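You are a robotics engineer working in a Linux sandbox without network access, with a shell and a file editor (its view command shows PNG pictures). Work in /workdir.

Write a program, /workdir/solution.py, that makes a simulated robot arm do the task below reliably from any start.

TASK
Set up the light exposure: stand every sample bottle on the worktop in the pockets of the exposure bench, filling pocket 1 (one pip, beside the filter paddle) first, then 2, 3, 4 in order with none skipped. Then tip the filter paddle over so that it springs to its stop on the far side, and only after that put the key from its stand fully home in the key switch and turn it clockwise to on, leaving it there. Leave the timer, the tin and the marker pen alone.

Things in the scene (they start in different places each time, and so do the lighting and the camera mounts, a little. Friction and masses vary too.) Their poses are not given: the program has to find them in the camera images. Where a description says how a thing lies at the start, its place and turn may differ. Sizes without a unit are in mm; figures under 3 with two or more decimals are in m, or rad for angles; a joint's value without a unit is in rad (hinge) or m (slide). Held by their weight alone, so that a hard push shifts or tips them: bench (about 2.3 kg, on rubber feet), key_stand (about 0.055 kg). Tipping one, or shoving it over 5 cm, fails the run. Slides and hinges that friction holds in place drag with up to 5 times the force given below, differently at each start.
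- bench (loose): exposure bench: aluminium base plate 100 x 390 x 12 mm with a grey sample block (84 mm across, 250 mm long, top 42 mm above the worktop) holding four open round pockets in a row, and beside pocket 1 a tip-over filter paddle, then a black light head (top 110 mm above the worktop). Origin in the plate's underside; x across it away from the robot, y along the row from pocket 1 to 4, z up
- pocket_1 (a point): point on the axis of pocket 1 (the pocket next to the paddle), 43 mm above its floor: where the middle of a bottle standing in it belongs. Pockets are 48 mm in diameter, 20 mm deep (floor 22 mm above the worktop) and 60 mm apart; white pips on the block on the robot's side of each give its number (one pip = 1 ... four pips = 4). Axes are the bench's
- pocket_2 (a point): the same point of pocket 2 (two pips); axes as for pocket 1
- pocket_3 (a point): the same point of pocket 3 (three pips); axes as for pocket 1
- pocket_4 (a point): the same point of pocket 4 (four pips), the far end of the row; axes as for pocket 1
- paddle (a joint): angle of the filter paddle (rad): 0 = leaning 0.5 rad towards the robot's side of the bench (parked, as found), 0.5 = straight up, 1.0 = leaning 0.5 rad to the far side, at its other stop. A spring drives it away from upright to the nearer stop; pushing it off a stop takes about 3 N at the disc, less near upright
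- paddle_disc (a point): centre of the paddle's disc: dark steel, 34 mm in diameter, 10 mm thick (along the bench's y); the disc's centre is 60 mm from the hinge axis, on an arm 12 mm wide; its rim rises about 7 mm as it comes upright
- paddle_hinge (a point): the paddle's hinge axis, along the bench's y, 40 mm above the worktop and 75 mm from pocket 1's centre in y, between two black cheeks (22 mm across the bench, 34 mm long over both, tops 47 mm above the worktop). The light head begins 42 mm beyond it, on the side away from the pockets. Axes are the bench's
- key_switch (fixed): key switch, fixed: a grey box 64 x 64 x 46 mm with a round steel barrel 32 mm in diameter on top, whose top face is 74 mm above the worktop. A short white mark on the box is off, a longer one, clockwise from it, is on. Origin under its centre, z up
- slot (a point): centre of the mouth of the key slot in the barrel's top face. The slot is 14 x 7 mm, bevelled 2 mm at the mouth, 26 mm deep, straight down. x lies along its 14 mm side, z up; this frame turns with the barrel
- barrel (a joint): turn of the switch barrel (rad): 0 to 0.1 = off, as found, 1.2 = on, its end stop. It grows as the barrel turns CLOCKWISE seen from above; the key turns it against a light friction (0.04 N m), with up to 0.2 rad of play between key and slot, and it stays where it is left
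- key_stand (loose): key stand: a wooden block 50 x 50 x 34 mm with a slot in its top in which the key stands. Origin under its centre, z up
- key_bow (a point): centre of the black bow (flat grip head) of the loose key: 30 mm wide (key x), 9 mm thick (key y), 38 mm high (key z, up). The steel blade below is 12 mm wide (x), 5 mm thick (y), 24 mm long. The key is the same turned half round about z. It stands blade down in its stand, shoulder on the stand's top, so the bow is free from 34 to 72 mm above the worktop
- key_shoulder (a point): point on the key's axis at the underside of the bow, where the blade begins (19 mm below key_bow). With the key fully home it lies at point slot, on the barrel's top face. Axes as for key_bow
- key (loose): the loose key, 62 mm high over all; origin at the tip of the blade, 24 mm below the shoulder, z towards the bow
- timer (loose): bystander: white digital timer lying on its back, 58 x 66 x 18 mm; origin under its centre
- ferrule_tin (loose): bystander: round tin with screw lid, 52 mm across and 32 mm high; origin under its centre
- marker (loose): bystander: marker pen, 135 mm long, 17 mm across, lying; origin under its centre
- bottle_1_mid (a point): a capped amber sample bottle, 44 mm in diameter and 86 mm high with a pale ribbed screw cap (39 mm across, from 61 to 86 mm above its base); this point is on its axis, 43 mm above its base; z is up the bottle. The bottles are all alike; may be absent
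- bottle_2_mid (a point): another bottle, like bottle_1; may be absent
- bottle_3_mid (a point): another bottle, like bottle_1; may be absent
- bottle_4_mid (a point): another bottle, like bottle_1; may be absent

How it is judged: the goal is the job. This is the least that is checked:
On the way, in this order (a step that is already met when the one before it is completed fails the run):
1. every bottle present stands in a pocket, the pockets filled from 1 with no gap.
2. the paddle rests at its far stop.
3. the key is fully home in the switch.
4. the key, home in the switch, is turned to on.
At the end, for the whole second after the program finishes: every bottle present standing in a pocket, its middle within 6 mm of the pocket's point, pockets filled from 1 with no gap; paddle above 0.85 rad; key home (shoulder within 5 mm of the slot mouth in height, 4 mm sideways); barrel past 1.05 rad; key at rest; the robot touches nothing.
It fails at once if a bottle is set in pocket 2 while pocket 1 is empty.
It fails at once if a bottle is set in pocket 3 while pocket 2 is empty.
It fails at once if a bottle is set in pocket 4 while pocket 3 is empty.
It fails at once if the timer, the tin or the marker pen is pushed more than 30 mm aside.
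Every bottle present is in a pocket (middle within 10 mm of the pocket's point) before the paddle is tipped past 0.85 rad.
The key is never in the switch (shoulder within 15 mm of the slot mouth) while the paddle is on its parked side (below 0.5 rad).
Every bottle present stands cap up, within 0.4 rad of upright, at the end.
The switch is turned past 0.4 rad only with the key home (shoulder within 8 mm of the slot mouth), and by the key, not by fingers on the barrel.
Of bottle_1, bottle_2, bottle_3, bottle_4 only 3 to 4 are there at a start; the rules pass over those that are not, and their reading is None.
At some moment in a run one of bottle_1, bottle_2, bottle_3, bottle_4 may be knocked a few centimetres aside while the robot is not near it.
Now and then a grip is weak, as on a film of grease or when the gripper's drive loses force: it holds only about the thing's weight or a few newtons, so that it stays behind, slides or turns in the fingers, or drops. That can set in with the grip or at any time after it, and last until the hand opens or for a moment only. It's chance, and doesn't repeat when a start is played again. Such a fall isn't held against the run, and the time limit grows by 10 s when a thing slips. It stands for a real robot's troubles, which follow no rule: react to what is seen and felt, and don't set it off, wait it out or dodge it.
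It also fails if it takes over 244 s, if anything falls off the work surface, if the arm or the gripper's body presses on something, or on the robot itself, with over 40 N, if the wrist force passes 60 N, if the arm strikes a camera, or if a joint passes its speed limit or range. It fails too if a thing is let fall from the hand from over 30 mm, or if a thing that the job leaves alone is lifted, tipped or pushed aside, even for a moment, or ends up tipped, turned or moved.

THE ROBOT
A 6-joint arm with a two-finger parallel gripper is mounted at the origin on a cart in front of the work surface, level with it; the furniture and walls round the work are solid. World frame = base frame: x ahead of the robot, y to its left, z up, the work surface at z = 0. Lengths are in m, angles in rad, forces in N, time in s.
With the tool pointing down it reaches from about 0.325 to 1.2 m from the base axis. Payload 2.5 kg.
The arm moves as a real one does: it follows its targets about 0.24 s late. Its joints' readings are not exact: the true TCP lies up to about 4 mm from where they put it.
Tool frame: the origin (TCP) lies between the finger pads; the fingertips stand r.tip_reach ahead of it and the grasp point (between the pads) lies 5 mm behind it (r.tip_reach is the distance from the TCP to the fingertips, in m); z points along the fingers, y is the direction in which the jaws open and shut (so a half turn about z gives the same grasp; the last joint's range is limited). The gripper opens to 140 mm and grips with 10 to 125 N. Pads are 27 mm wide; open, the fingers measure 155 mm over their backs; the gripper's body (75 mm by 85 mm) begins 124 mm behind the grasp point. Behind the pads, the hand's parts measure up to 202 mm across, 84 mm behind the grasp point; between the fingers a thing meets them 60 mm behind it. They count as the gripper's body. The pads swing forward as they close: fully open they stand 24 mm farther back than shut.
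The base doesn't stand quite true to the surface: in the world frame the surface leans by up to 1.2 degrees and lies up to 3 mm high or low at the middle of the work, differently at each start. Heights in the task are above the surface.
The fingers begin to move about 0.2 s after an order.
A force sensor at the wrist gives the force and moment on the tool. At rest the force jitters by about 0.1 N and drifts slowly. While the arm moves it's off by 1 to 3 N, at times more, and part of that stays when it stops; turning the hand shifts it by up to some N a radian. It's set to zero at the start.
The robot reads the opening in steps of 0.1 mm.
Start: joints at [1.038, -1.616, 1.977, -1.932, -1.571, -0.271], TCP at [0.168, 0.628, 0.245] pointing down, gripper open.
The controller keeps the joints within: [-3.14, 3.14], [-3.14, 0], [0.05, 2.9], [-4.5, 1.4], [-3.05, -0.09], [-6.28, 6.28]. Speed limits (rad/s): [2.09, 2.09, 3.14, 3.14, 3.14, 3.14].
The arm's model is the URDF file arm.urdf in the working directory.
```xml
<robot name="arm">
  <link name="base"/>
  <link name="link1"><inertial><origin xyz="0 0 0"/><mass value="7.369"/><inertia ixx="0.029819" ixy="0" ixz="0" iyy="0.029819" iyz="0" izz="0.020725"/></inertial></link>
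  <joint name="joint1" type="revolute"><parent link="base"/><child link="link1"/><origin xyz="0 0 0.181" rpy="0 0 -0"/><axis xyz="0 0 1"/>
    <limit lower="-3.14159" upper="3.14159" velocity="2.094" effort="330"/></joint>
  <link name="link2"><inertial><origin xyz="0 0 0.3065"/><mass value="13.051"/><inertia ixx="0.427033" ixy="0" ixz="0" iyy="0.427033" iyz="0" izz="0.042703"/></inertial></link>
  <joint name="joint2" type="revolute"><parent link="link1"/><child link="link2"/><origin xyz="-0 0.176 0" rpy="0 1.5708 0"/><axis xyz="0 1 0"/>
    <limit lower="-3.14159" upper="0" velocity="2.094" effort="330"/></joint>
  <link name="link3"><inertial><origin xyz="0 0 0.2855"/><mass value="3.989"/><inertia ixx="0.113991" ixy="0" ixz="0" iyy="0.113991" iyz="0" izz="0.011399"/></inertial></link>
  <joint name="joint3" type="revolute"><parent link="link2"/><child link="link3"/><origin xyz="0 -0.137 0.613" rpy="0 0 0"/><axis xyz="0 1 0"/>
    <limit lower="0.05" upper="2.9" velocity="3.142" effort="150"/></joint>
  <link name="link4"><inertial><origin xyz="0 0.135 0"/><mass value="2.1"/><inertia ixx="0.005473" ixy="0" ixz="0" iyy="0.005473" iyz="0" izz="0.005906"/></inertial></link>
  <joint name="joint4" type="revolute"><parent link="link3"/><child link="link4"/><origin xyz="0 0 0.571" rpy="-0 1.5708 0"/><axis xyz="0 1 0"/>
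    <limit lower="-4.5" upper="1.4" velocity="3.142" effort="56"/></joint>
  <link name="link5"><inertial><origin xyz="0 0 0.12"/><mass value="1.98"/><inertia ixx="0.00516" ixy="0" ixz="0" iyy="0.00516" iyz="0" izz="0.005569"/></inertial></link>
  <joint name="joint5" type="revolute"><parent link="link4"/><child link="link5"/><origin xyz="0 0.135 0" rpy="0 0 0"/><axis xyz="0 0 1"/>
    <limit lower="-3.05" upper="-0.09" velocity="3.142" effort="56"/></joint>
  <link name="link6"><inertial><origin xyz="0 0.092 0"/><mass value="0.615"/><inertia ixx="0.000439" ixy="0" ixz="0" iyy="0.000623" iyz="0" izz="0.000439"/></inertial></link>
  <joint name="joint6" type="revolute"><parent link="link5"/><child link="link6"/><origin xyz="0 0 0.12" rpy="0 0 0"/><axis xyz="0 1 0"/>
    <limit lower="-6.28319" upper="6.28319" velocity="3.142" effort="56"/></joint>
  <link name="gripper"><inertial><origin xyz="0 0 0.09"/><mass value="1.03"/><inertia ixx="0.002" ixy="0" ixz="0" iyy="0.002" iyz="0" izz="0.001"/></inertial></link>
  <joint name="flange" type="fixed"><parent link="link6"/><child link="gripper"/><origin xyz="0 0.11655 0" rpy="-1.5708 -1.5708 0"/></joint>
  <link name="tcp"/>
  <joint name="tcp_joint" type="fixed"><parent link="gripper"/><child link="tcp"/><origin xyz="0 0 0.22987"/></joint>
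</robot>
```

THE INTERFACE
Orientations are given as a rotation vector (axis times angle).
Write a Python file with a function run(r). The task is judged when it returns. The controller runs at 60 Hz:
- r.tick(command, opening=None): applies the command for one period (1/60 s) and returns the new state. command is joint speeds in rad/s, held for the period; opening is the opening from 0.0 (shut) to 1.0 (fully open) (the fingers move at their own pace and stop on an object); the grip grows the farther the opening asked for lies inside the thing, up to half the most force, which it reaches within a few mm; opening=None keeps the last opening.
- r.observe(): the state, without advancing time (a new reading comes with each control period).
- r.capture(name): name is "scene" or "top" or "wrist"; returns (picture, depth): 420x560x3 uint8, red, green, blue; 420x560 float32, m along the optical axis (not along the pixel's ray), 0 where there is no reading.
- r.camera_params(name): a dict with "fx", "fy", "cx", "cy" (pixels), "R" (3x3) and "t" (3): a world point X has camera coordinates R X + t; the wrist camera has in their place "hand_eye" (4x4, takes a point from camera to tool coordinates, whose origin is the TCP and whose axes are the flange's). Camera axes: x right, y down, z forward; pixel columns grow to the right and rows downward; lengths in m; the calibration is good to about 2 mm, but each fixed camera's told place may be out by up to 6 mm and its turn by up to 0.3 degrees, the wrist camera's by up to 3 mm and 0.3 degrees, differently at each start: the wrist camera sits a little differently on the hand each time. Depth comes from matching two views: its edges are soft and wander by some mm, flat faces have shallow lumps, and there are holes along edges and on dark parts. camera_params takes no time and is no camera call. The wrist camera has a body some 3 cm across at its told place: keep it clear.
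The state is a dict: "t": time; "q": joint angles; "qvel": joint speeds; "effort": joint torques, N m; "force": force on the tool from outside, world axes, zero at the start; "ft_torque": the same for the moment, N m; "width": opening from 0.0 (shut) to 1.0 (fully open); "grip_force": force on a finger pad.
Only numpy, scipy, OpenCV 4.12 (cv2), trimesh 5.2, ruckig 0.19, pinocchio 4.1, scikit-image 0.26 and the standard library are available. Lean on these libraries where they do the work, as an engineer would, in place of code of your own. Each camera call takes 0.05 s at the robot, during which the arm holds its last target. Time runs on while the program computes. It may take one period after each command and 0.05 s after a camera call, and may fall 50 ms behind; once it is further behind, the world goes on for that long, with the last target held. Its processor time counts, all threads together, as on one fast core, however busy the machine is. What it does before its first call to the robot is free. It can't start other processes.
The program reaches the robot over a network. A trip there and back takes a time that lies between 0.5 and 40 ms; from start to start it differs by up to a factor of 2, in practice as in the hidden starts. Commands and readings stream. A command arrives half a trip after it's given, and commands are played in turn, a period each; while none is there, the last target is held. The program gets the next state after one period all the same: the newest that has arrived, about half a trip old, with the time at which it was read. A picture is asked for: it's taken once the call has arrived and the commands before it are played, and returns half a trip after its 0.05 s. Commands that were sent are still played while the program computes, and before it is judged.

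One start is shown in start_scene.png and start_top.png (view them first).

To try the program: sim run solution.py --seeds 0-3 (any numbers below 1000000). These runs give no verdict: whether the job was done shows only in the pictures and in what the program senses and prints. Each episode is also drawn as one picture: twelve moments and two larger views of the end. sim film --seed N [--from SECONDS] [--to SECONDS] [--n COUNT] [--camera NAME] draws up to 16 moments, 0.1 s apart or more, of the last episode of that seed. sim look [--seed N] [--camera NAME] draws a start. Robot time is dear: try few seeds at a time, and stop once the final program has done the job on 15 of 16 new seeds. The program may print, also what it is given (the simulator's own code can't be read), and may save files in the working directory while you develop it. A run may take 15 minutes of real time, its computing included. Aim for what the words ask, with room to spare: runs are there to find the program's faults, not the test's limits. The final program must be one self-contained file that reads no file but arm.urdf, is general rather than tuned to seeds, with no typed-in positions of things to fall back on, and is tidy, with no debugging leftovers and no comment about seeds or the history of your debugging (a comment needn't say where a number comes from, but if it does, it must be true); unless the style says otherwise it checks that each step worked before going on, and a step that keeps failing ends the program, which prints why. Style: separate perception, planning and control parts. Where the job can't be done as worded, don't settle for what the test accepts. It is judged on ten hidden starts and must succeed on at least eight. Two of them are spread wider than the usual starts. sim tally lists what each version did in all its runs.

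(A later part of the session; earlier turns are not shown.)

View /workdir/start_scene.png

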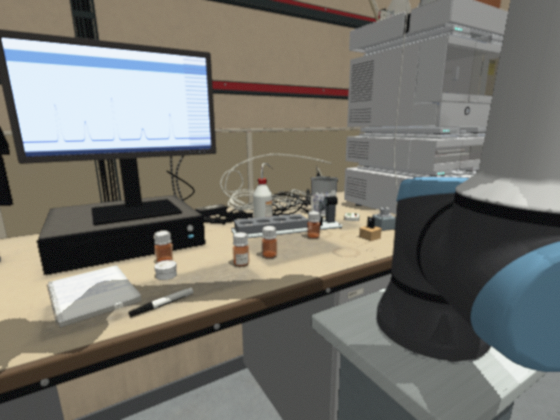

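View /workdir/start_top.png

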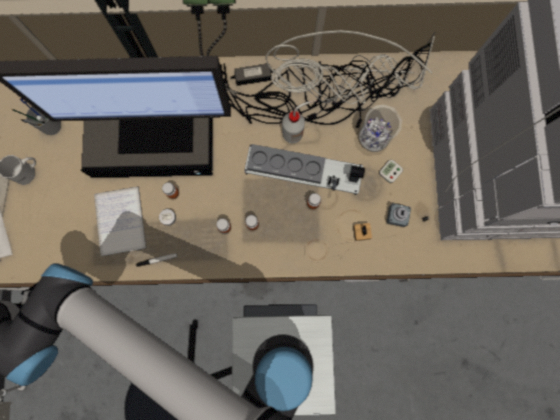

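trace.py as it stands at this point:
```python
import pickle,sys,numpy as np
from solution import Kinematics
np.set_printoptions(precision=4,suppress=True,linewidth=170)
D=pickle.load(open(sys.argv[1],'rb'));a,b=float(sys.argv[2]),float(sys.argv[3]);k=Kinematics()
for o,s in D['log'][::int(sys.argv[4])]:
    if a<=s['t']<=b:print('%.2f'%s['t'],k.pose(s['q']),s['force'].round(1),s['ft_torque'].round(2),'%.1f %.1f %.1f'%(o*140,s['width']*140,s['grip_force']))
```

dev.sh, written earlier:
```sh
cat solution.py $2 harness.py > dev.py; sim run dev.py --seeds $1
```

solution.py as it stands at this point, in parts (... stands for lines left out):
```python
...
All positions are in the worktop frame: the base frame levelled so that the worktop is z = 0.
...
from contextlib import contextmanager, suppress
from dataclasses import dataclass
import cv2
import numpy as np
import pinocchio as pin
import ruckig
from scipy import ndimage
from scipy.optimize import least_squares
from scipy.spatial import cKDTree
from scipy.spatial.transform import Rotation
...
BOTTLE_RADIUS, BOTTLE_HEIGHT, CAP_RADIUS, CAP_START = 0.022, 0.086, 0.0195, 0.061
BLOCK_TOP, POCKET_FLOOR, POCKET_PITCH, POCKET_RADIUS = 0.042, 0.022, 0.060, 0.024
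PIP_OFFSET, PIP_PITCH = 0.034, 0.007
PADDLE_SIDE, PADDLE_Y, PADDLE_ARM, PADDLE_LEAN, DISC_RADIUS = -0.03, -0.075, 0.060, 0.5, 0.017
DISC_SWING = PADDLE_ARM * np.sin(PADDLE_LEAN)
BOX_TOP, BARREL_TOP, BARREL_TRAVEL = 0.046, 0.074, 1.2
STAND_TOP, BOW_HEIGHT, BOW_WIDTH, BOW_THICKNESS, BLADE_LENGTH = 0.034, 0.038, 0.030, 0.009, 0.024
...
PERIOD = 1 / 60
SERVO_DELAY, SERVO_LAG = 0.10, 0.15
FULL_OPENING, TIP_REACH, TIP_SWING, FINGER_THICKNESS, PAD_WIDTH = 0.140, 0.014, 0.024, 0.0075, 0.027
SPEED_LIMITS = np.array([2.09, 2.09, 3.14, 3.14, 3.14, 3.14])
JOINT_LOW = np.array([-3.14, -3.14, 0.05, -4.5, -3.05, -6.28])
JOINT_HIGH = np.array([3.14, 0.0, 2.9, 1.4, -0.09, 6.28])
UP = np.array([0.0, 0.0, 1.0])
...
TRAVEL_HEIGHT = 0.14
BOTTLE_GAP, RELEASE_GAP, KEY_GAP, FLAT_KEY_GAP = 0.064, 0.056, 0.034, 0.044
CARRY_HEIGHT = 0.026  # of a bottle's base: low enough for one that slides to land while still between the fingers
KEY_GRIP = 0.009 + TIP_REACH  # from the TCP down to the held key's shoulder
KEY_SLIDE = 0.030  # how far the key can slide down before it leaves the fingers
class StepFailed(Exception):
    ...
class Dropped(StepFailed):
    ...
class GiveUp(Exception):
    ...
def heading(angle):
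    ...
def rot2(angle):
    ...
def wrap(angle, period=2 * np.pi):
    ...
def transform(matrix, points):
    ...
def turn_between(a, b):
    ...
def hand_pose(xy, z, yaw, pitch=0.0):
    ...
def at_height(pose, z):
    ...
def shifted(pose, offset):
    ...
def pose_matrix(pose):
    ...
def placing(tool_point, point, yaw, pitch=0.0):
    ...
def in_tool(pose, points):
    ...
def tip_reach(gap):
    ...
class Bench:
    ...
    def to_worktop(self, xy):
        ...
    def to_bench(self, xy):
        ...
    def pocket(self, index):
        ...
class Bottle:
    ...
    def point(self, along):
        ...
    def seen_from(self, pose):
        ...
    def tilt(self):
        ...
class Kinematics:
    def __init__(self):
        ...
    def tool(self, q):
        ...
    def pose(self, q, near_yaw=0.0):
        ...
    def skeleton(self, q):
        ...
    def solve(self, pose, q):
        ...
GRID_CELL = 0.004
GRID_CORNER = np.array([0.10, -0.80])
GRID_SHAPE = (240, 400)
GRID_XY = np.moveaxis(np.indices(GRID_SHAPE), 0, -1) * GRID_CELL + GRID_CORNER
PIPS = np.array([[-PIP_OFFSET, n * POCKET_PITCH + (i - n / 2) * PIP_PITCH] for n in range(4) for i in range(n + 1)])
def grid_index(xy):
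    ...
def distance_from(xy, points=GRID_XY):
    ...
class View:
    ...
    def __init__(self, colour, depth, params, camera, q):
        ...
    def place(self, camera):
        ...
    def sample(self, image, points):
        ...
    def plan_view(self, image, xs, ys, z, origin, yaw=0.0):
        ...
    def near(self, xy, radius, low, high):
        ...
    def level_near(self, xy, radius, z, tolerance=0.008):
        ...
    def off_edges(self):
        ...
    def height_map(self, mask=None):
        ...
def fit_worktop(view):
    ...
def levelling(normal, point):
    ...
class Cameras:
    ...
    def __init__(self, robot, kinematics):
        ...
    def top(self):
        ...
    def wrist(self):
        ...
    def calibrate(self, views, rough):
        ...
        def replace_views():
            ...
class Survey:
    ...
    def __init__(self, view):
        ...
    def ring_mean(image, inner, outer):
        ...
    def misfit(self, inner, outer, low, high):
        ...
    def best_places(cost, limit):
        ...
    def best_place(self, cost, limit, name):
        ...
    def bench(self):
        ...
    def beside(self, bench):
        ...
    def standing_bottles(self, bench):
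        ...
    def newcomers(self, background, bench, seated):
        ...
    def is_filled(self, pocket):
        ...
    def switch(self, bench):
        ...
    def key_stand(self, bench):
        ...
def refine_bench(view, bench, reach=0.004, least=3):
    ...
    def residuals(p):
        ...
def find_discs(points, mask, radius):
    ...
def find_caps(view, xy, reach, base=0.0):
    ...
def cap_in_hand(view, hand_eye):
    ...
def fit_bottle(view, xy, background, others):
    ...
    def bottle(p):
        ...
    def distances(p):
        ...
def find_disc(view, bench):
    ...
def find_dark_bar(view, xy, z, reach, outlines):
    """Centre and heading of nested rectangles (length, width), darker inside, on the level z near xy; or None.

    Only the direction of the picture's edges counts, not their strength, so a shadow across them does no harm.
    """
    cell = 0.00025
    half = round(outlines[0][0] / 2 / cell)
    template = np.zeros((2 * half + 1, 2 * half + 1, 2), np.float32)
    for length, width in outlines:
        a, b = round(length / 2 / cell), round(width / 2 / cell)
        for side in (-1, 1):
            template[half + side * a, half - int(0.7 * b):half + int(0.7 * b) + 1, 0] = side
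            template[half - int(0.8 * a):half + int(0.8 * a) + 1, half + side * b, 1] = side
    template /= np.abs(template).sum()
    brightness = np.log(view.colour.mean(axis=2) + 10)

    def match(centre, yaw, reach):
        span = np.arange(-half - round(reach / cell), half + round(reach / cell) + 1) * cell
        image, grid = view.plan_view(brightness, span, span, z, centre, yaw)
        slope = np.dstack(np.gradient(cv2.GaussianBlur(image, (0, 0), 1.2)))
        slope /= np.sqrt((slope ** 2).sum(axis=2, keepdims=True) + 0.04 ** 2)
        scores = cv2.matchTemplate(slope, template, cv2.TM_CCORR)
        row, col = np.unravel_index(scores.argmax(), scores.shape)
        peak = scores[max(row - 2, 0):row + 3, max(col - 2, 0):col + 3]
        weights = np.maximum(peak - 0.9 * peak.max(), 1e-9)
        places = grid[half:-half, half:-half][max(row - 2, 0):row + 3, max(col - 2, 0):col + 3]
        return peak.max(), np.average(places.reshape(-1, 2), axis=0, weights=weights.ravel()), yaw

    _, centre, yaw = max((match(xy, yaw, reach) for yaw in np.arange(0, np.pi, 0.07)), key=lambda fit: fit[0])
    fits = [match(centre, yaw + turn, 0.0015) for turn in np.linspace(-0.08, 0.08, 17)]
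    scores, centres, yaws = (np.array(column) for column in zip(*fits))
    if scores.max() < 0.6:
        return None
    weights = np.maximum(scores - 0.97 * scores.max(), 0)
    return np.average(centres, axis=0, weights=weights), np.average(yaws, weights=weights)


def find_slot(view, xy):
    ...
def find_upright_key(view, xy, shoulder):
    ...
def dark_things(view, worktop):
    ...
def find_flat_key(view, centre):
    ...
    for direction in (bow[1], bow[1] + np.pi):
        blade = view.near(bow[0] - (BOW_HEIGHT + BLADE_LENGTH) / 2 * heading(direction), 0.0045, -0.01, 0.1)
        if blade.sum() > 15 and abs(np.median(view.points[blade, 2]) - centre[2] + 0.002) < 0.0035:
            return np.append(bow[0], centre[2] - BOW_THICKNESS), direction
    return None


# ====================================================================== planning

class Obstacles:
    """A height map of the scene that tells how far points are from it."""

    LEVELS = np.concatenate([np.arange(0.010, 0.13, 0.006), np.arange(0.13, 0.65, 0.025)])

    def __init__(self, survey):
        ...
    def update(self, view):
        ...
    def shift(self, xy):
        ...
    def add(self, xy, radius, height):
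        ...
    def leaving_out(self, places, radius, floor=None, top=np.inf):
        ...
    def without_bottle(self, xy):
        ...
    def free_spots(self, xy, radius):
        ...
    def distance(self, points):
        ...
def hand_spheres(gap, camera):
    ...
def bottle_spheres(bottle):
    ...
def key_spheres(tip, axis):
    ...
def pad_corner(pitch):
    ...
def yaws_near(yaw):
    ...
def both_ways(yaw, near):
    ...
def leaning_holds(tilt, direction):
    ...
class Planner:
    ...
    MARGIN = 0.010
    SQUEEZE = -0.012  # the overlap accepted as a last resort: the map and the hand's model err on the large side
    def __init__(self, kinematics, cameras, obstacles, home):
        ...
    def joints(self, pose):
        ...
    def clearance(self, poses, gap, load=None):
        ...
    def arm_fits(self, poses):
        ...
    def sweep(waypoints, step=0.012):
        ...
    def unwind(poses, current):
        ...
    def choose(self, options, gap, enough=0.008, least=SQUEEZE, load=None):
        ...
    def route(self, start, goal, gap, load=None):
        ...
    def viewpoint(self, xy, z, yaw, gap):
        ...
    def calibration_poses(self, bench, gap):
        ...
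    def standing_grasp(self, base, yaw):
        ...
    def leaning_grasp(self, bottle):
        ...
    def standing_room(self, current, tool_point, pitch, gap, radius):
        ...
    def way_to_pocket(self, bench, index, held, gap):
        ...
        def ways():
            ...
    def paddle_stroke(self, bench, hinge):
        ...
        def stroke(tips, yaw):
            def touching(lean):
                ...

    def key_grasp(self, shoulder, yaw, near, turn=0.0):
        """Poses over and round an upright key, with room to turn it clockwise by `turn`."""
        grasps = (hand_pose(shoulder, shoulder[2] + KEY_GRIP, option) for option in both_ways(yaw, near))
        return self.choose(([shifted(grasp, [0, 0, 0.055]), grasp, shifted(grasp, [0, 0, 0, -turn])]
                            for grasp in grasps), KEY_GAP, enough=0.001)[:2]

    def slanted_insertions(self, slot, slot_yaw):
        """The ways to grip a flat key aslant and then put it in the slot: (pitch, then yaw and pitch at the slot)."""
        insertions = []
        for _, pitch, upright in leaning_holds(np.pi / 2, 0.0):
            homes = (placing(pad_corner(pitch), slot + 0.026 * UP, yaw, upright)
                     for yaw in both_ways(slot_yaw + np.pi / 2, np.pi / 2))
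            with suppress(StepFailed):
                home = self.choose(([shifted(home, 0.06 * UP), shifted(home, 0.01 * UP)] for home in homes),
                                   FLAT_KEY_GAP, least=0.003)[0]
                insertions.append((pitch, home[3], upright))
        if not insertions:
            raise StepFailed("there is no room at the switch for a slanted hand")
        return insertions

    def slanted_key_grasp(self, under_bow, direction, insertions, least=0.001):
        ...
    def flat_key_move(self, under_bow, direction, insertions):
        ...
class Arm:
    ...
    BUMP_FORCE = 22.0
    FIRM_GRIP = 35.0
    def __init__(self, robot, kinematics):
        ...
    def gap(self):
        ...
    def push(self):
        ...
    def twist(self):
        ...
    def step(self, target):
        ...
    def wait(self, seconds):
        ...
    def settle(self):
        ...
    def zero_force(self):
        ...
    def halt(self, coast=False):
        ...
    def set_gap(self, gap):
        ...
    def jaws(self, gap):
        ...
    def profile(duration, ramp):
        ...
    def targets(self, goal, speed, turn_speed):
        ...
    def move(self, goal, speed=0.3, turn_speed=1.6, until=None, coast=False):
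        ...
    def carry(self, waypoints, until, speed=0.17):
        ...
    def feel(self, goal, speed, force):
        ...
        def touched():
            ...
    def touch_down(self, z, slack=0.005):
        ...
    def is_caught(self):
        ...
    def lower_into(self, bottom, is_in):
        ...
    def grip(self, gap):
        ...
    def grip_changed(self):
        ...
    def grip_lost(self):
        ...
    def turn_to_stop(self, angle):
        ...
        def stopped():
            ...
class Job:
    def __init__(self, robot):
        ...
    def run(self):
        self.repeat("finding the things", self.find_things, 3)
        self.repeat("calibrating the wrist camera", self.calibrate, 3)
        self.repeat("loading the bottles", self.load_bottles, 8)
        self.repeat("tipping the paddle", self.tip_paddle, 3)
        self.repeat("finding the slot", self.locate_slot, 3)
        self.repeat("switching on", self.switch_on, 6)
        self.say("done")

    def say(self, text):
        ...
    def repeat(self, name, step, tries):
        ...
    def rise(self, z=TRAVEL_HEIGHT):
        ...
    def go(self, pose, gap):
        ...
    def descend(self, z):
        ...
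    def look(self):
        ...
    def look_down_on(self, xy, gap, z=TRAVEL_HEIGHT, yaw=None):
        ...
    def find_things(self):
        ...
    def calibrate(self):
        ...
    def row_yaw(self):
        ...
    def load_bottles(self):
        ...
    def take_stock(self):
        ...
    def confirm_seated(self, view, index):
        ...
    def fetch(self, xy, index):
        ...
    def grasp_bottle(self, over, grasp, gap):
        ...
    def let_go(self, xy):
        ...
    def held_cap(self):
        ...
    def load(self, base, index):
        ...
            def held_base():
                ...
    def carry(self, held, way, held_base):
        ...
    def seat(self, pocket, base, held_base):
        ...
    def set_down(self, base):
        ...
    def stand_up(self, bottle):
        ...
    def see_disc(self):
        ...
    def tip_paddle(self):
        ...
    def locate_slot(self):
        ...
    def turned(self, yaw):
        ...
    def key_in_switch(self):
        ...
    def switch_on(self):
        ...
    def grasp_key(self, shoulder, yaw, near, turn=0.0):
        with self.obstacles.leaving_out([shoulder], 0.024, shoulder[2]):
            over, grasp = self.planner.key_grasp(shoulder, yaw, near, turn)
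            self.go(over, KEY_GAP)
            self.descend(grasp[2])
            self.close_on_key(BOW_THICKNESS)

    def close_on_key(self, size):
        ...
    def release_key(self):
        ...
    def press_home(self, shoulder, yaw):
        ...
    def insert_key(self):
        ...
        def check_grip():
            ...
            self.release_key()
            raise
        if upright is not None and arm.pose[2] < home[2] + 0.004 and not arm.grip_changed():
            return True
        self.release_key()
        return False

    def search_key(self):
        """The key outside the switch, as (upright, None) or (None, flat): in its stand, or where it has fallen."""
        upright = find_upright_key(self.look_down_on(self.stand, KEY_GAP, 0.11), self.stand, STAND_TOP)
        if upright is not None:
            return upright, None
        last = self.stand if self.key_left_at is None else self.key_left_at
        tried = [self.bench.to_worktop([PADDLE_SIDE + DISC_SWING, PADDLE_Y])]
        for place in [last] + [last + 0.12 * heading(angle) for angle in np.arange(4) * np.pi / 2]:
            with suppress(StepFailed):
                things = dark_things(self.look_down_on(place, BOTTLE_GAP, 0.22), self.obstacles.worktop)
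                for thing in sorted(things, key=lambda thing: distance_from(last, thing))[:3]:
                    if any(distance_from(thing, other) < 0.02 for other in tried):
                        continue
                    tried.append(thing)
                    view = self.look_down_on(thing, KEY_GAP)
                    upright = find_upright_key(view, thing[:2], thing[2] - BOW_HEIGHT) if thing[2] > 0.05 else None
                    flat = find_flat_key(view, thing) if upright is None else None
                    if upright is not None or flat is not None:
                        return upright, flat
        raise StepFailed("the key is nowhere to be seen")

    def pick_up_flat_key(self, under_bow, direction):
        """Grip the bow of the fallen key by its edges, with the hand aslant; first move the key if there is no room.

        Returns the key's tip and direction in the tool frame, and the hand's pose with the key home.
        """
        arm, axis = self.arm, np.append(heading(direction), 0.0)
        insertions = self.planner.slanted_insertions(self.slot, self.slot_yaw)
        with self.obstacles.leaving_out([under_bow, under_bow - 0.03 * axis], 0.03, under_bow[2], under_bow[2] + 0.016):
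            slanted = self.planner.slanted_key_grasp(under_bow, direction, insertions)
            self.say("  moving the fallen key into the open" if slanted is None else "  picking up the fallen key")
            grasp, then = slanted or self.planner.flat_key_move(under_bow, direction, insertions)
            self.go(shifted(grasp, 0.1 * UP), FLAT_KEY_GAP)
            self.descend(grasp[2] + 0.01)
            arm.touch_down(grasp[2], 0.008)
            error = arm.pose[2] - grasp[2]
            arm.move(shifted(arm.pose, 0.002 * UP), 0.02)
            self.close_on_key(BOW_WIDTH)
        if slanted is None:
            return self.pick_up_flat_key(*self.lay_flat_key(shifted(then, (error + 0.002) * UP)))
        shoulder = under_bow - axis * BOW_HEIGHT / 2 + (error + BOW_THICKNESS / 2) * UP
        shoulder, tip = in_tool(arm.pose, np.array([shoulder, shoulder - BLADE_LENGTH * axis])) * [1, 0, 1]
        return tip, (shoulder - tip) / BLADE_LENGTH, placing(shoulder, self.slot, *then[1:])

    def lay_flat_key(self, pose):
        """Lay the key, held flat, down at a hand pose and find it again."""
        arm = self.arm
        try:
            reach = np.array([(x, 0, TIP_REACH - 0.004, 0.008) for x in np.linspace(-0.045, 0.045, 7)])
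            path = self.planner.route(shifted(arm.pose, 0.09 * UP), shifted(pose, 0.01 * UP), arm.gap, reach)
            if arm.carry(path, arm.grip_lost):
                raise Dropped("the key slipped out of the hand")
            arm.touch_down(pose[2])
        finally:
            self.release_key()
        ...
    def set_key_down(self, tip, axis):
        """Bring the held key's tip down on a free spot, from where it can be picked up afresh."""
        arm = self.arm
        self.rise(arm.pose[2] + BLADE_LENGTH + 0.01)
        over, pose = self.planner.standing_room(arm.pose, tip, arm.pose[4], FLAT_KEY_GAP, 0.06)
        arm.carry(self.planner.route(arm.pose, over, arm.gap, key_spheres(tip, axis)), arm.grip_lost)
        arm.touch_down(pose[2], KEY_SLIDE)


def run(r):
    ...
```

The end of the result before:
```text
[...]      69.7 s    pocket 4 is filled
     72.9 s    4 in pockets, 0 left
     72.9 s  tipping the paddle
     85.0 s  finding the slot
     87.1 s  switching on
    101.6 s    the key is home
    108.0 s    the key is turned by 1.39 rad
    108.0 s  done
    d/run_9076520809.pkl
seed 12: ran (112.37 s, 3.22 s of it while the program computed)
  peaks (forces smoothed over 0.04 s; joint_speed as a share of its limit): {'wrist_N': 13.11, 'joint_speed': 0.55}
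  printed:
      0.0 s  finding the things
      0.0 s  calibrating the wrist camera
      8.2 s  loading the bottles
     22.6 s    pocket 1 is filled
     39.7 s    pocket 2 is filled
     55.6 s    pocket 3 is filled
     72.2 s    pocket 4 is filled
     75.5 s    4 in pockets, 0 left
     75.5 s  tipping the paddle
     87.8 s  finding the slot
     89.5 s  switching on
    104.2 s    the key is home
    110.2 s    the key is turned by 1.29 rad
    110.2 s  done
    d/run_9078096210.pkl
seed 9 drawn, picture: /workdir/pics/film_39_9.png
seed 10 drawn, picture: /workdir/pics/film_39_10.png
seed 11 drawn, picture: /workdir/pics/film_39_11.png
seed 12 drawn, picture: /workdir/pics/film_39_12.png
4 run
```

```bash
cd /workdir; python trace.py d/run_9143441408.pkl 16.2 17.6 8;echo; python trace.py d/run_9143441408.pkl 25.5 26.8 8;echo;python trace.py d/run_9143441408.pkl 32.3 33.5 8;echo; python trace.py d/run_9103066634.pkl 28.5 29.8 8;echo; python trace.py d/run_9103066634.pkl 86.5 89 10
```

View /workdir/pics/film_39_9.png

```text
16.29 [ 0.4911 -0.0714  0.0808  1.4888 -0.0084] [-0.4 -0.2 -1.1] [ 0.01 -0.03 -0.  ] 25.0 40.2 61.6
16.43 [ 0.4915 -0.0715  0.0929  1.4888 -0.0087] [-0.6  0.3  0.2] [ 0.01 -0.03  0.  ] 25.0 40.2 61.6
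16.56 [ 0.4916 -0.0715  0.0999  1.4888 -0.0088] [ 0.1 -0.3 -0.7] [ 0.01 -0.04  0.  ] 25.0 43.0 8.6
16.69 [ 0.4916 -0.0714  0.1018  1.4888 -0.0089] [-0.2 -0.1 -1.1] [ 0.02 -0.03  0.  ] 25.0 39.6 65.5
16.82 [ 0.4916 -0.0714  0.1024  1.4888 -0.009 ] [-0.  -0.1 -1.2] [ 0.01 -0.03  0.  ] 25.0 39.6 65.5
17.07 [ 0.4917 -0.0714  0.1027  1.4888 -0.0091] [-0.2 -0.2 -1.2] [ 0.01 -0.03  0.  ] 25.0 39.6 65.5
17.21 [ 0.4917 -0.0714  0.1027  1.4888 -0.0091] [-0.1 -0.2 -1.1] [ 0.02 -0.03  0.  ] 25.0 39.6 65.5
17.34 [ 0.4917 -0.0715  0.102   1.4888 -0.0091] [-0.1 -0.4 -1. ] [ 0.01 -0.04  0.01] 25.0 39.6 65.5
17.48 [ 0.4917 -0.0715  0.0991  1.4888 -0.0091] [-0.1 -0.1 -0.4] [ 0.   -0.03 -0.  ] 25.0 39.6 65.5

25.61 [ 0.4922 -0.072   0.0436  0.9652 -0.012 ] [ 0.2 -0.1  6. ] [ 0.04 -0.08  0.01] 25.0 40.2 61.7
25.74 [ 0.4922 -0.072   0.0436  0.9653 -0.012 ] [ 0.4 -0.   5.4] [ 0.   -0.16  0.01] 25.0 40.2 61.7
25.88 [ 0.4922 -0.072   0.0436  0.9652 -0.012 ] [ 0.3 -0.3  5.4] [-0.   -0.19  0.01] 25.0 40.2 61.7
26.07 [ 0.4917 -0.0718  0.0433  0.9652 -0.0122] [-0.6 -0.1 -0.8] [ 0.03 -0.01 -0.  ] 25.0 43.0 9.7
26.21 [ 0.4916 -0.0717  0.0431  0.9652 -0.0121] [ 0.1 -0.5  0.8] [-0.07 -0.12 -0.  ] 25.0 43.1 6.2
26.46 [ 0.4914 -0.0715  0.0429  0.9653 -0.0121] [ 0.2 -0.3  0.6] [-0.07 -0.14 -0.  ] 25.0 43.1 6.1
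26.59 [ 0.4918 -0.0717  0.0433  0.9653 -0.0119] [ 0.5  0.5 10.9] [ 0.19 -0.22  0.01] 25.0 40.2 62.4
26.73 [ 0.4918 -0.0717  0.0433  0.9653 -0.0119] [-0.  -0.1  5.8] [ 0.1   0.06 -0.  ] 56.0 40.2 61.9

32.31 [ 0.4916 -0.0717  0.0452  0.9652 -0.0122] [-0.2 -0.3 -0.7] [ 0.01 -0.03  0.01] 64.0 64.0 0.0
32.44 [ 0.4916 -0.0717  0.0432  0.9652 -0.0122] [-0.  -0.2 -0. ] [ 0.01 -0.03  0.  ] 64.0 64.0 0.0
32.58 [ 0.4916 -0.0717  0.0431  0.9652 -0.0122] [-0.1 -0.2 -0.1] [ 0.01 -0.03  0.01] 25.0 64.0 0.0
32.71 [ 0.4917 -0.0717  0.0431  0.9652 -0.0122] [-0.  -0.2 -0.2] [ 0.01 -0.03  0.  ] 25.0 52.0 0.0
32.84 [ 0.4921 -0.0719  0.0436  0.9653 -0.012 ] [ 0.2 -0.3  5.8] [ 0.05 -0.07  0.  ] 25.0 40.2 61.6
33.04 [ 0.4917 -0.0717  0.0432  0.9652 -0.0122] [ 0.   0.2 -0.7] [ 0.02 -0.02  0.01] 25.0 42.2 22.1
33.30 [ 0.4915 -0.0717  0.0431  0.9652 -0.0122] [ 0.1 -0.1  0.8] [ 0.12 -0.1   0.01] 25.0 42.3 20.6
33.43 [ 0.4916 -0.0717  0.043   0.9652 -0.0122] [-0.7 -0.   2.7] [0.18 0.15 0.  ] 25.0 42.3 20.5

28.62 [ 0.4528 -0.1661  0.0431  1.4041  0.0051] [ 0.5 -0.5  1.9] [-0.22 -0.24  0.  ] 25.0 41.8 31.7
28.75 [ 0.4528 -0.1661  0.0431  1.4041  0.0051] [ 0.8 -0.8  3. ] [-0.2  -0.34 -0.  ] 25.0 41.8 31.7
28.88 [ 0.4528 -0.1661  0.043   1.4041  0.0051] [ 1.3 -0.3  3.3] [-0.17 -0.4   0.  ] 25.0 41.8 31.7
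29.02 [ 0.4527 -0.166   0.043   1.4041  0.0052] [ 0.9 -0.4  3.2] [-0.17 -0.39 -0.  ] 25.0 41.8 31.7
29.15 [ 0.4527 -0.166   0.043   1.4041  0.0052] [ 0.9 -0.4  3.3] [-0.17 -0.37  0.01] 25.0 41.8 31.7
29.41 [ 0.4527 -0.166   0.043   1.4041  0.0052] [ 0.8 -0.4  3.4] [-0.17 -0.38 -0.01] 25.0 41.8 31.7
29.54 [ 0.4527 -0.166   0.043   1.4041  0.0052] [ 0.7 -0.4  3.2] [-0.17 -0.38 -0.  ] 25.0 41.8 31.7
29.68 [ 0.4527 -0.166   0.043   1.4041  0.0052] [ 1.2 -0.5  3.2] [-0.15 -0.36 -0.  ] 25.0 41.8 31.7

86.55 [ 0.4855 -0.2436  0.0567 -0.1265 -0.0108] [ 0.2 -0.  -0. ] [-0.03 -0.03  0.  ] 34.0 34.0 0.0
86.72 [ 0.4855 -0.2436  0.0555 -0.1265 -0.0108] [0.1 0.4 0.2] [-0.04 -0.02  0.01] 0.0 34.0 0.0
86.88 [ 0.4855 -0.2437  0.0555 -0.1265 -0.0107] [-0.1  0.1  0.2] [-0.04 -0.01  0.  ] 0.0 34.0 0.0
87.05 [ 0.4857 -0.2438  0.0557 -0.1265 -0.0103] [0.2 0.5 2.8] [0.15 0.04 0.  ] 0.0 6.8 61.4
87.22 [ 0.4857 -0.2438  0.0557 -0.1265 -0.0103] [ 0.6 -0.3  2.6] [-0.07 -0.08  0.01] 0.0 6.8 61.7
87.38 [ 0.4855 -0.2437  0.0562 -0.1265 -0.0107] [0.3 0.2 0.5] [-0.01 -0.02 -0.  ] 0.0 8.9 2.1
87.55 [ 0.4856 -0.2437  0.056  -0.1265 -0.0105] [-0.1  0.3  0.4] [ 0.03 -0.02  0.01] 0.0 8.9 1.8
87.72 [ 0.4856 -0.2437  0.0559 -0.1265 -0.0105] [ 0.4 -0.1  0.4] [ 0.03 -0.02  0.01] 0.0 8.9 1.8
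87.88 [ 0.4857 -0.2438  0.0554 -0.1265 -0.0104] [0.5 0.1 0.4] [ 0.04 -0.03  0.  ] 0.0 8.9 1.8
88.05 [ 0.4856 -0.2437  0.0541 -0.1265 -0.0104] [0.2 0.2 0.3] [ 0.02 -0.03  0.  ] 0.0 8.9 1.8
88.22 [ 0.4856 -0.2437  0.0535 -0.1265 -0.0105] [0.2 0.2 0.6] [ 0.01 -0.02  0.  ] 34.0 8.9 1.8
88.38 [ 0.4856 -0.2438  0.0535 -0.1265 -0.0104] [0.3 0.  0.3] [-0.04 -0.02  0.  ] 34.0 12.8 0.0
88.55 [ 0.4856 -0.2437  0.0535 -0.1265 -0.0104] [0.3 0.1 0.3] [-0.03 -0.02  0.  ] 34.0 34.0 0.0
88.72 [ 0.4856 -0.2437  0.0537 -0.1265 -0.0105] [ 0.2 -0.1 -0.3] [-0.03 -0.01  0.  ] 34.0 34.0 0.0
88.88 [ 0.4855 -0.2436  0.0596 -0.1265 -0.011 ] [-0.2 -0.1 -1.3] [-0.02 -0.02  0.01] 34.0 34.0 0.0
```

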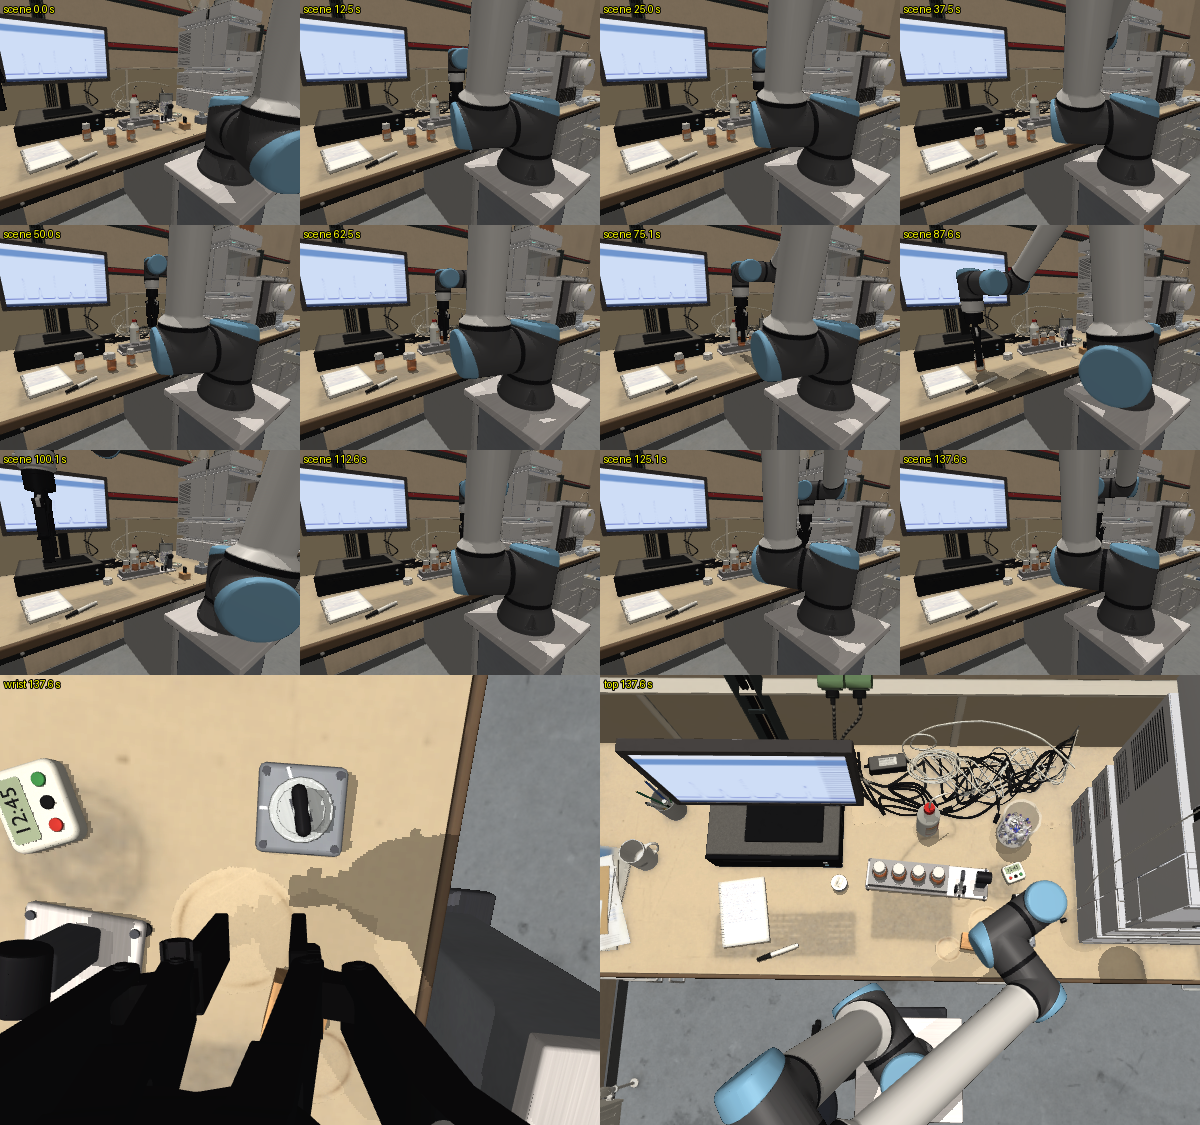

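```bash
cd /workdir; python - <<'E'
exec(open('ed.py').read())
rep("half = round(outlines[0][0] / 2 / cell)","half = round(np.max(outlines) / 2 / cell)")
rep("np.average(yaws, weights=weights)\n","np.average(yaws, weights=weights), scores.max()\n")
rep('''    """Centre and heading of nested rectangles (length, width), darker inside, on the level z near xy; or None.
''','''    """Centre, heading and score of nested rectangles (length, width), darker inside, on the level z near xy; or None.
''')
rep('''# ====================================================================== planning
''','''def find_leaning_key(view, centre):
    """For a key that leans with its bow near `centre`: the top of the bow and the heading of its width; or None."""
    fits = [find_dark_bar(view, centre[:2], centre[2], 0.012, [(BOW_WIDTH, seen)]) for seen in (0.011, 0.018, 0.025, 0.035)]
    bow = max(filter(None, fits), key=lambda fit: fit[2], default=None)
    if bow is None or not BOW_THICKNESS + 0.003 < centre[2] < BARREL_TOP + BOW_HEIGHT + BLADE_LENGTH:
        return None
    return np.append(bow[0], centre[2]), bow[1]


# ====================================================================== planning
''')
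rep('''    fits = [find_dark_bar(view, centre[:2], centre[2], 0.012, [(BOW_WIDTH, seen)]) for seen in (0.011, 0.018, 0.025, 0.035)]
''','''    fits = (find_dark_bar(view, centre[:2], centre[2], 0.012, [(BOW_WIDTH, foreshortened)])
            for foreshortened in (0.011, 0.018, 0.025, 0.035))
''')
rep('''    def slanted_insertions(''','''    def edge_grasp(self, top, yaw):
        """Poses over and round the edges of the bow of a key that leans, as deep as there is room."""
        tips = [0, 0, tip_reach(FLAT_KEY_GAP)]
        grasps = (placing(tips, np.append(top[:2], max(top[2] - depth, 0.004)), option)
                  for depth in (0.018, 0.013, 0.009) for option in both_ways(yaw + np.pi / 2, np.pi / 2))
        return self.choose(([shifted(grasp, 0.08 * UP), grasp] for grasp in grasps), FLAT_KEY_GAP, enough=0.002)

    def slanted_insertions(''')
between("    def search_key(self","    def pick_up_flat_key",'''    def search_key(self):
        """The key outside the switch, as (upright, None) or (None, flat): in its stand, or where it has fallen."""
        last = self.stand if self.key_left_at is None else self.key_left_at
        if distance_from(self.stand, last) < 0.03:
            upright = find_upright_key(self.look_down_on(self.stand, KEY_GAP, 0.11), self.stand, STAND_TOP)
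            if upright is not None:
                return upright, None
        for thing in self.dark_things_round(last):
            view = self.look_down_on(thing, KEY_GAP, max(TRAVEL_HEIGHT, thing[2] + 0.04))
            thing = min(dark_things(view, self.obstacles.worktop), key=lambda seen: distance_from(thing, seen),
                        default=thing)
            upright = find_upright_key(view, thing[:2], thing[2] - BOW_HEIGHT) if thing[2] > 0.05 else None
            if upright is not None:
                with suppress(StepFailed), self.obstacles.leaving_out([upright[0]], 0.018, upright[0][2]):
                    self.planner.key_grasp(*upright, self.arm.pose[3])
                    return upright, None
            flat = find_flat_key(view, thing)
            if flat is not None:
                return None, flat
            leaning = find_leaning_key(view, thing)
            if leaning is not None:
                self.move_leaning_key(*leaning)
                raise StepFailed("the key leaned on something and had to be moved first")
        raise StepFailed("the key is nowhere to be seen")

    def dark_things_round(self, xy):
        """Look round a place, yielding each thing that may be the key's bow."""
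        tried = [self.bench.to_worktop([PADDLE_SIDE + DISC_SWING, PADDLE_Y])]
        for place in [xy] + [xy + 0.12 * heading(angle) for angle in np.arange(4) * np.pi / 2]:
            try:
                things = dark_things(self.look_down_on(place, BOTTLE_GAP, 0.22), self.obstacles.worktop)
            except StepFailed:
                continue
            for thing in sorted(things, key=lambda thing: distance_from(xy, thing))[:3]:
                if all(distance_from(thing, other) > 0.02 for other in tried):
                    tried.append(thing)
                    yield thing

    def move_leaning_key(self, top, yaw):
        with self.obstacles.leaving_out([top], 0.018, top[2] - 0.025):
            over, grasp = self.planner.edge_grasp(top, yaw)
            self.go(over, FLAT_KEY_GAP)
            self.descend(grasp[2])
            self.close_on_key(BOW_WIDTH)
        try:
            self.set_key_down(np.array([0, 0, TIP_REACH + 0.028]), -UP)
        finally:
            self.release_key()

''')
rep("with self.obstacles.leaving_out([shoulder], 0.024, shoulder[2]):","with self.obstacles.leaving_out([shoulder], 0.021, shoulder[2]):")
rep("self.obstacles.leaving_out([upright[0]], 0.018, upright[0][2]):","self.obstacles.leaving_out([upright[0]], 0.021, upright[0][2]):")
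rep("        self.rise(arm.pose[2] + BLADE_LENGTH + 0.01)\n","        self.rise(arm.pose[2] + 0.06)\n")
rep('self.load_bottles, 8)','self.load_bottles, 12)');rep('self.switch_on, 6)','self.switch_on, 8)')
save()
E
sh dev.sh 7-9 x_key.py
```

```text
seed 7: ran (150.25 s, 35.07 s of it while the program computed)
  peaks (forces smoothed over 0.04 s; joint_speed as a share of its limit): {'wrist_N': 44.46, 'joint_speed': 0.55}
  printed:
      0.0 s  finding the things
      0.0 s  calibrating the wrist camera
      7.8 s  loading the bottles
      7.8 s  tipping the paddle
      7.8 s  finding the slot
     10.4 s  switching on
       inject (2.35, 40, 0.5) at 19.0
     21.0 s    setback: the key slipped out of the hand
     25.3 s    moving the fallen key into the open
     31.0 s    setback: the hand bumped into something
     43.5 s    setback: there is no room for the hand
     58.8 s    moving the fallen key into the open
     65.0 s    setback: the hand bumped into something
     85.5 s    moving the fallen key into the open
     91.7 s    setback: the hand bumped into something
    112.4 s    moving the fallen key into the open
    118.2 s    setback: the hand bumped into something
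    135.9 s    setback: there is no room for the hand
    146.7 s    setback: there is no room for the hand
    stopped: switching on failed 8 times, last because there is no room for the hand
    d/run_9502324591.pkl
seed 8: ran (139.51 s, 44.72 s of it while the program computed)
  peaks (forces smoothed over 0.04 s; joint_speed as a share of its limit): {'wrist_N': 5.83, 'joint_speed': 0.55}
  printed:
      0.0 s  finding the things
      0.0 s  calibrating the wrist camera
      8.3 s  loading the bottles
      8.3 s  tipping the paddle
      8.3 s  finding the slot
     10.7 s  switching on
       inject (2.35, 40, 0.5) at 19.2
     21.6 s    setback: the key slipped out of the hand
     29.3 s    setback: there is no room for the hand
     46.1 s    setback: there is no room for the hand
     70.0 s    setback: there is no room for the hand
     85.2 s    setback: there is no room for the hand
    105.1 s    setback: there is no room for the hand
    118.2 s    setback: there is no room for the hand
    134.8 s    setback: there is no room for the hand
    stopped: switching on failed 8 times, last because there is no room for the hand
    d/run_9509816540.pkl
seed 9: ran (98.06 s, 8.84 s of it while the program computed)
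  peaks (forces smoothed over 0.04 s; joint_speed as a share of its limit): {'wrist_N': 42.13, 'joint_speed': 0.55}
  printed:
      0.0 s  finding the things
      0.0 s  calibrating the wrist camera
      8.1 s  loading the bottles
      8.1 s  tipping the paddle
      8.1 s  finding the slot
     10.6 s  switching on
       inject (2.35, 40, 0.5) at 19.4
     21.8 s    setback: the key slipped out of the hand
     26.3 s    moving the fallen key into the open
     32.1 s    setback: the hand bumped into something
     38.0 s    moving the fallen key into the open
     42.9 s    setback: the hand bumped into something
     48.8 s    moving the fallen key into the open
     53.6 s    setback: the hand bumped into something
     59.5 s    moving the fallen key into the open
     64.3 s    setback: the hand bumped into something
     70.2 s    moving the fallen key into the open
     75.0 s    setback: the hand bumped into something
     80.8 s    moving the fallen key into the open
     85.7 s    setback: the hand bumped into something
     91.5 s    moving the fallen key into the open
     96.3 s    setback: the hand bumped into something
    stopped: switching on failed 8 times, last because the hand bumped into something
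    d/run_9409623866.pkl
seed 7 drawn, picture: /workdir/pics/film_42_7.png
seed 8 drawn, picture: /workdir/pics/film_42_8.png
seed 9 drawn, picture: /workdir/pics/film_42_9.png
3 run
```

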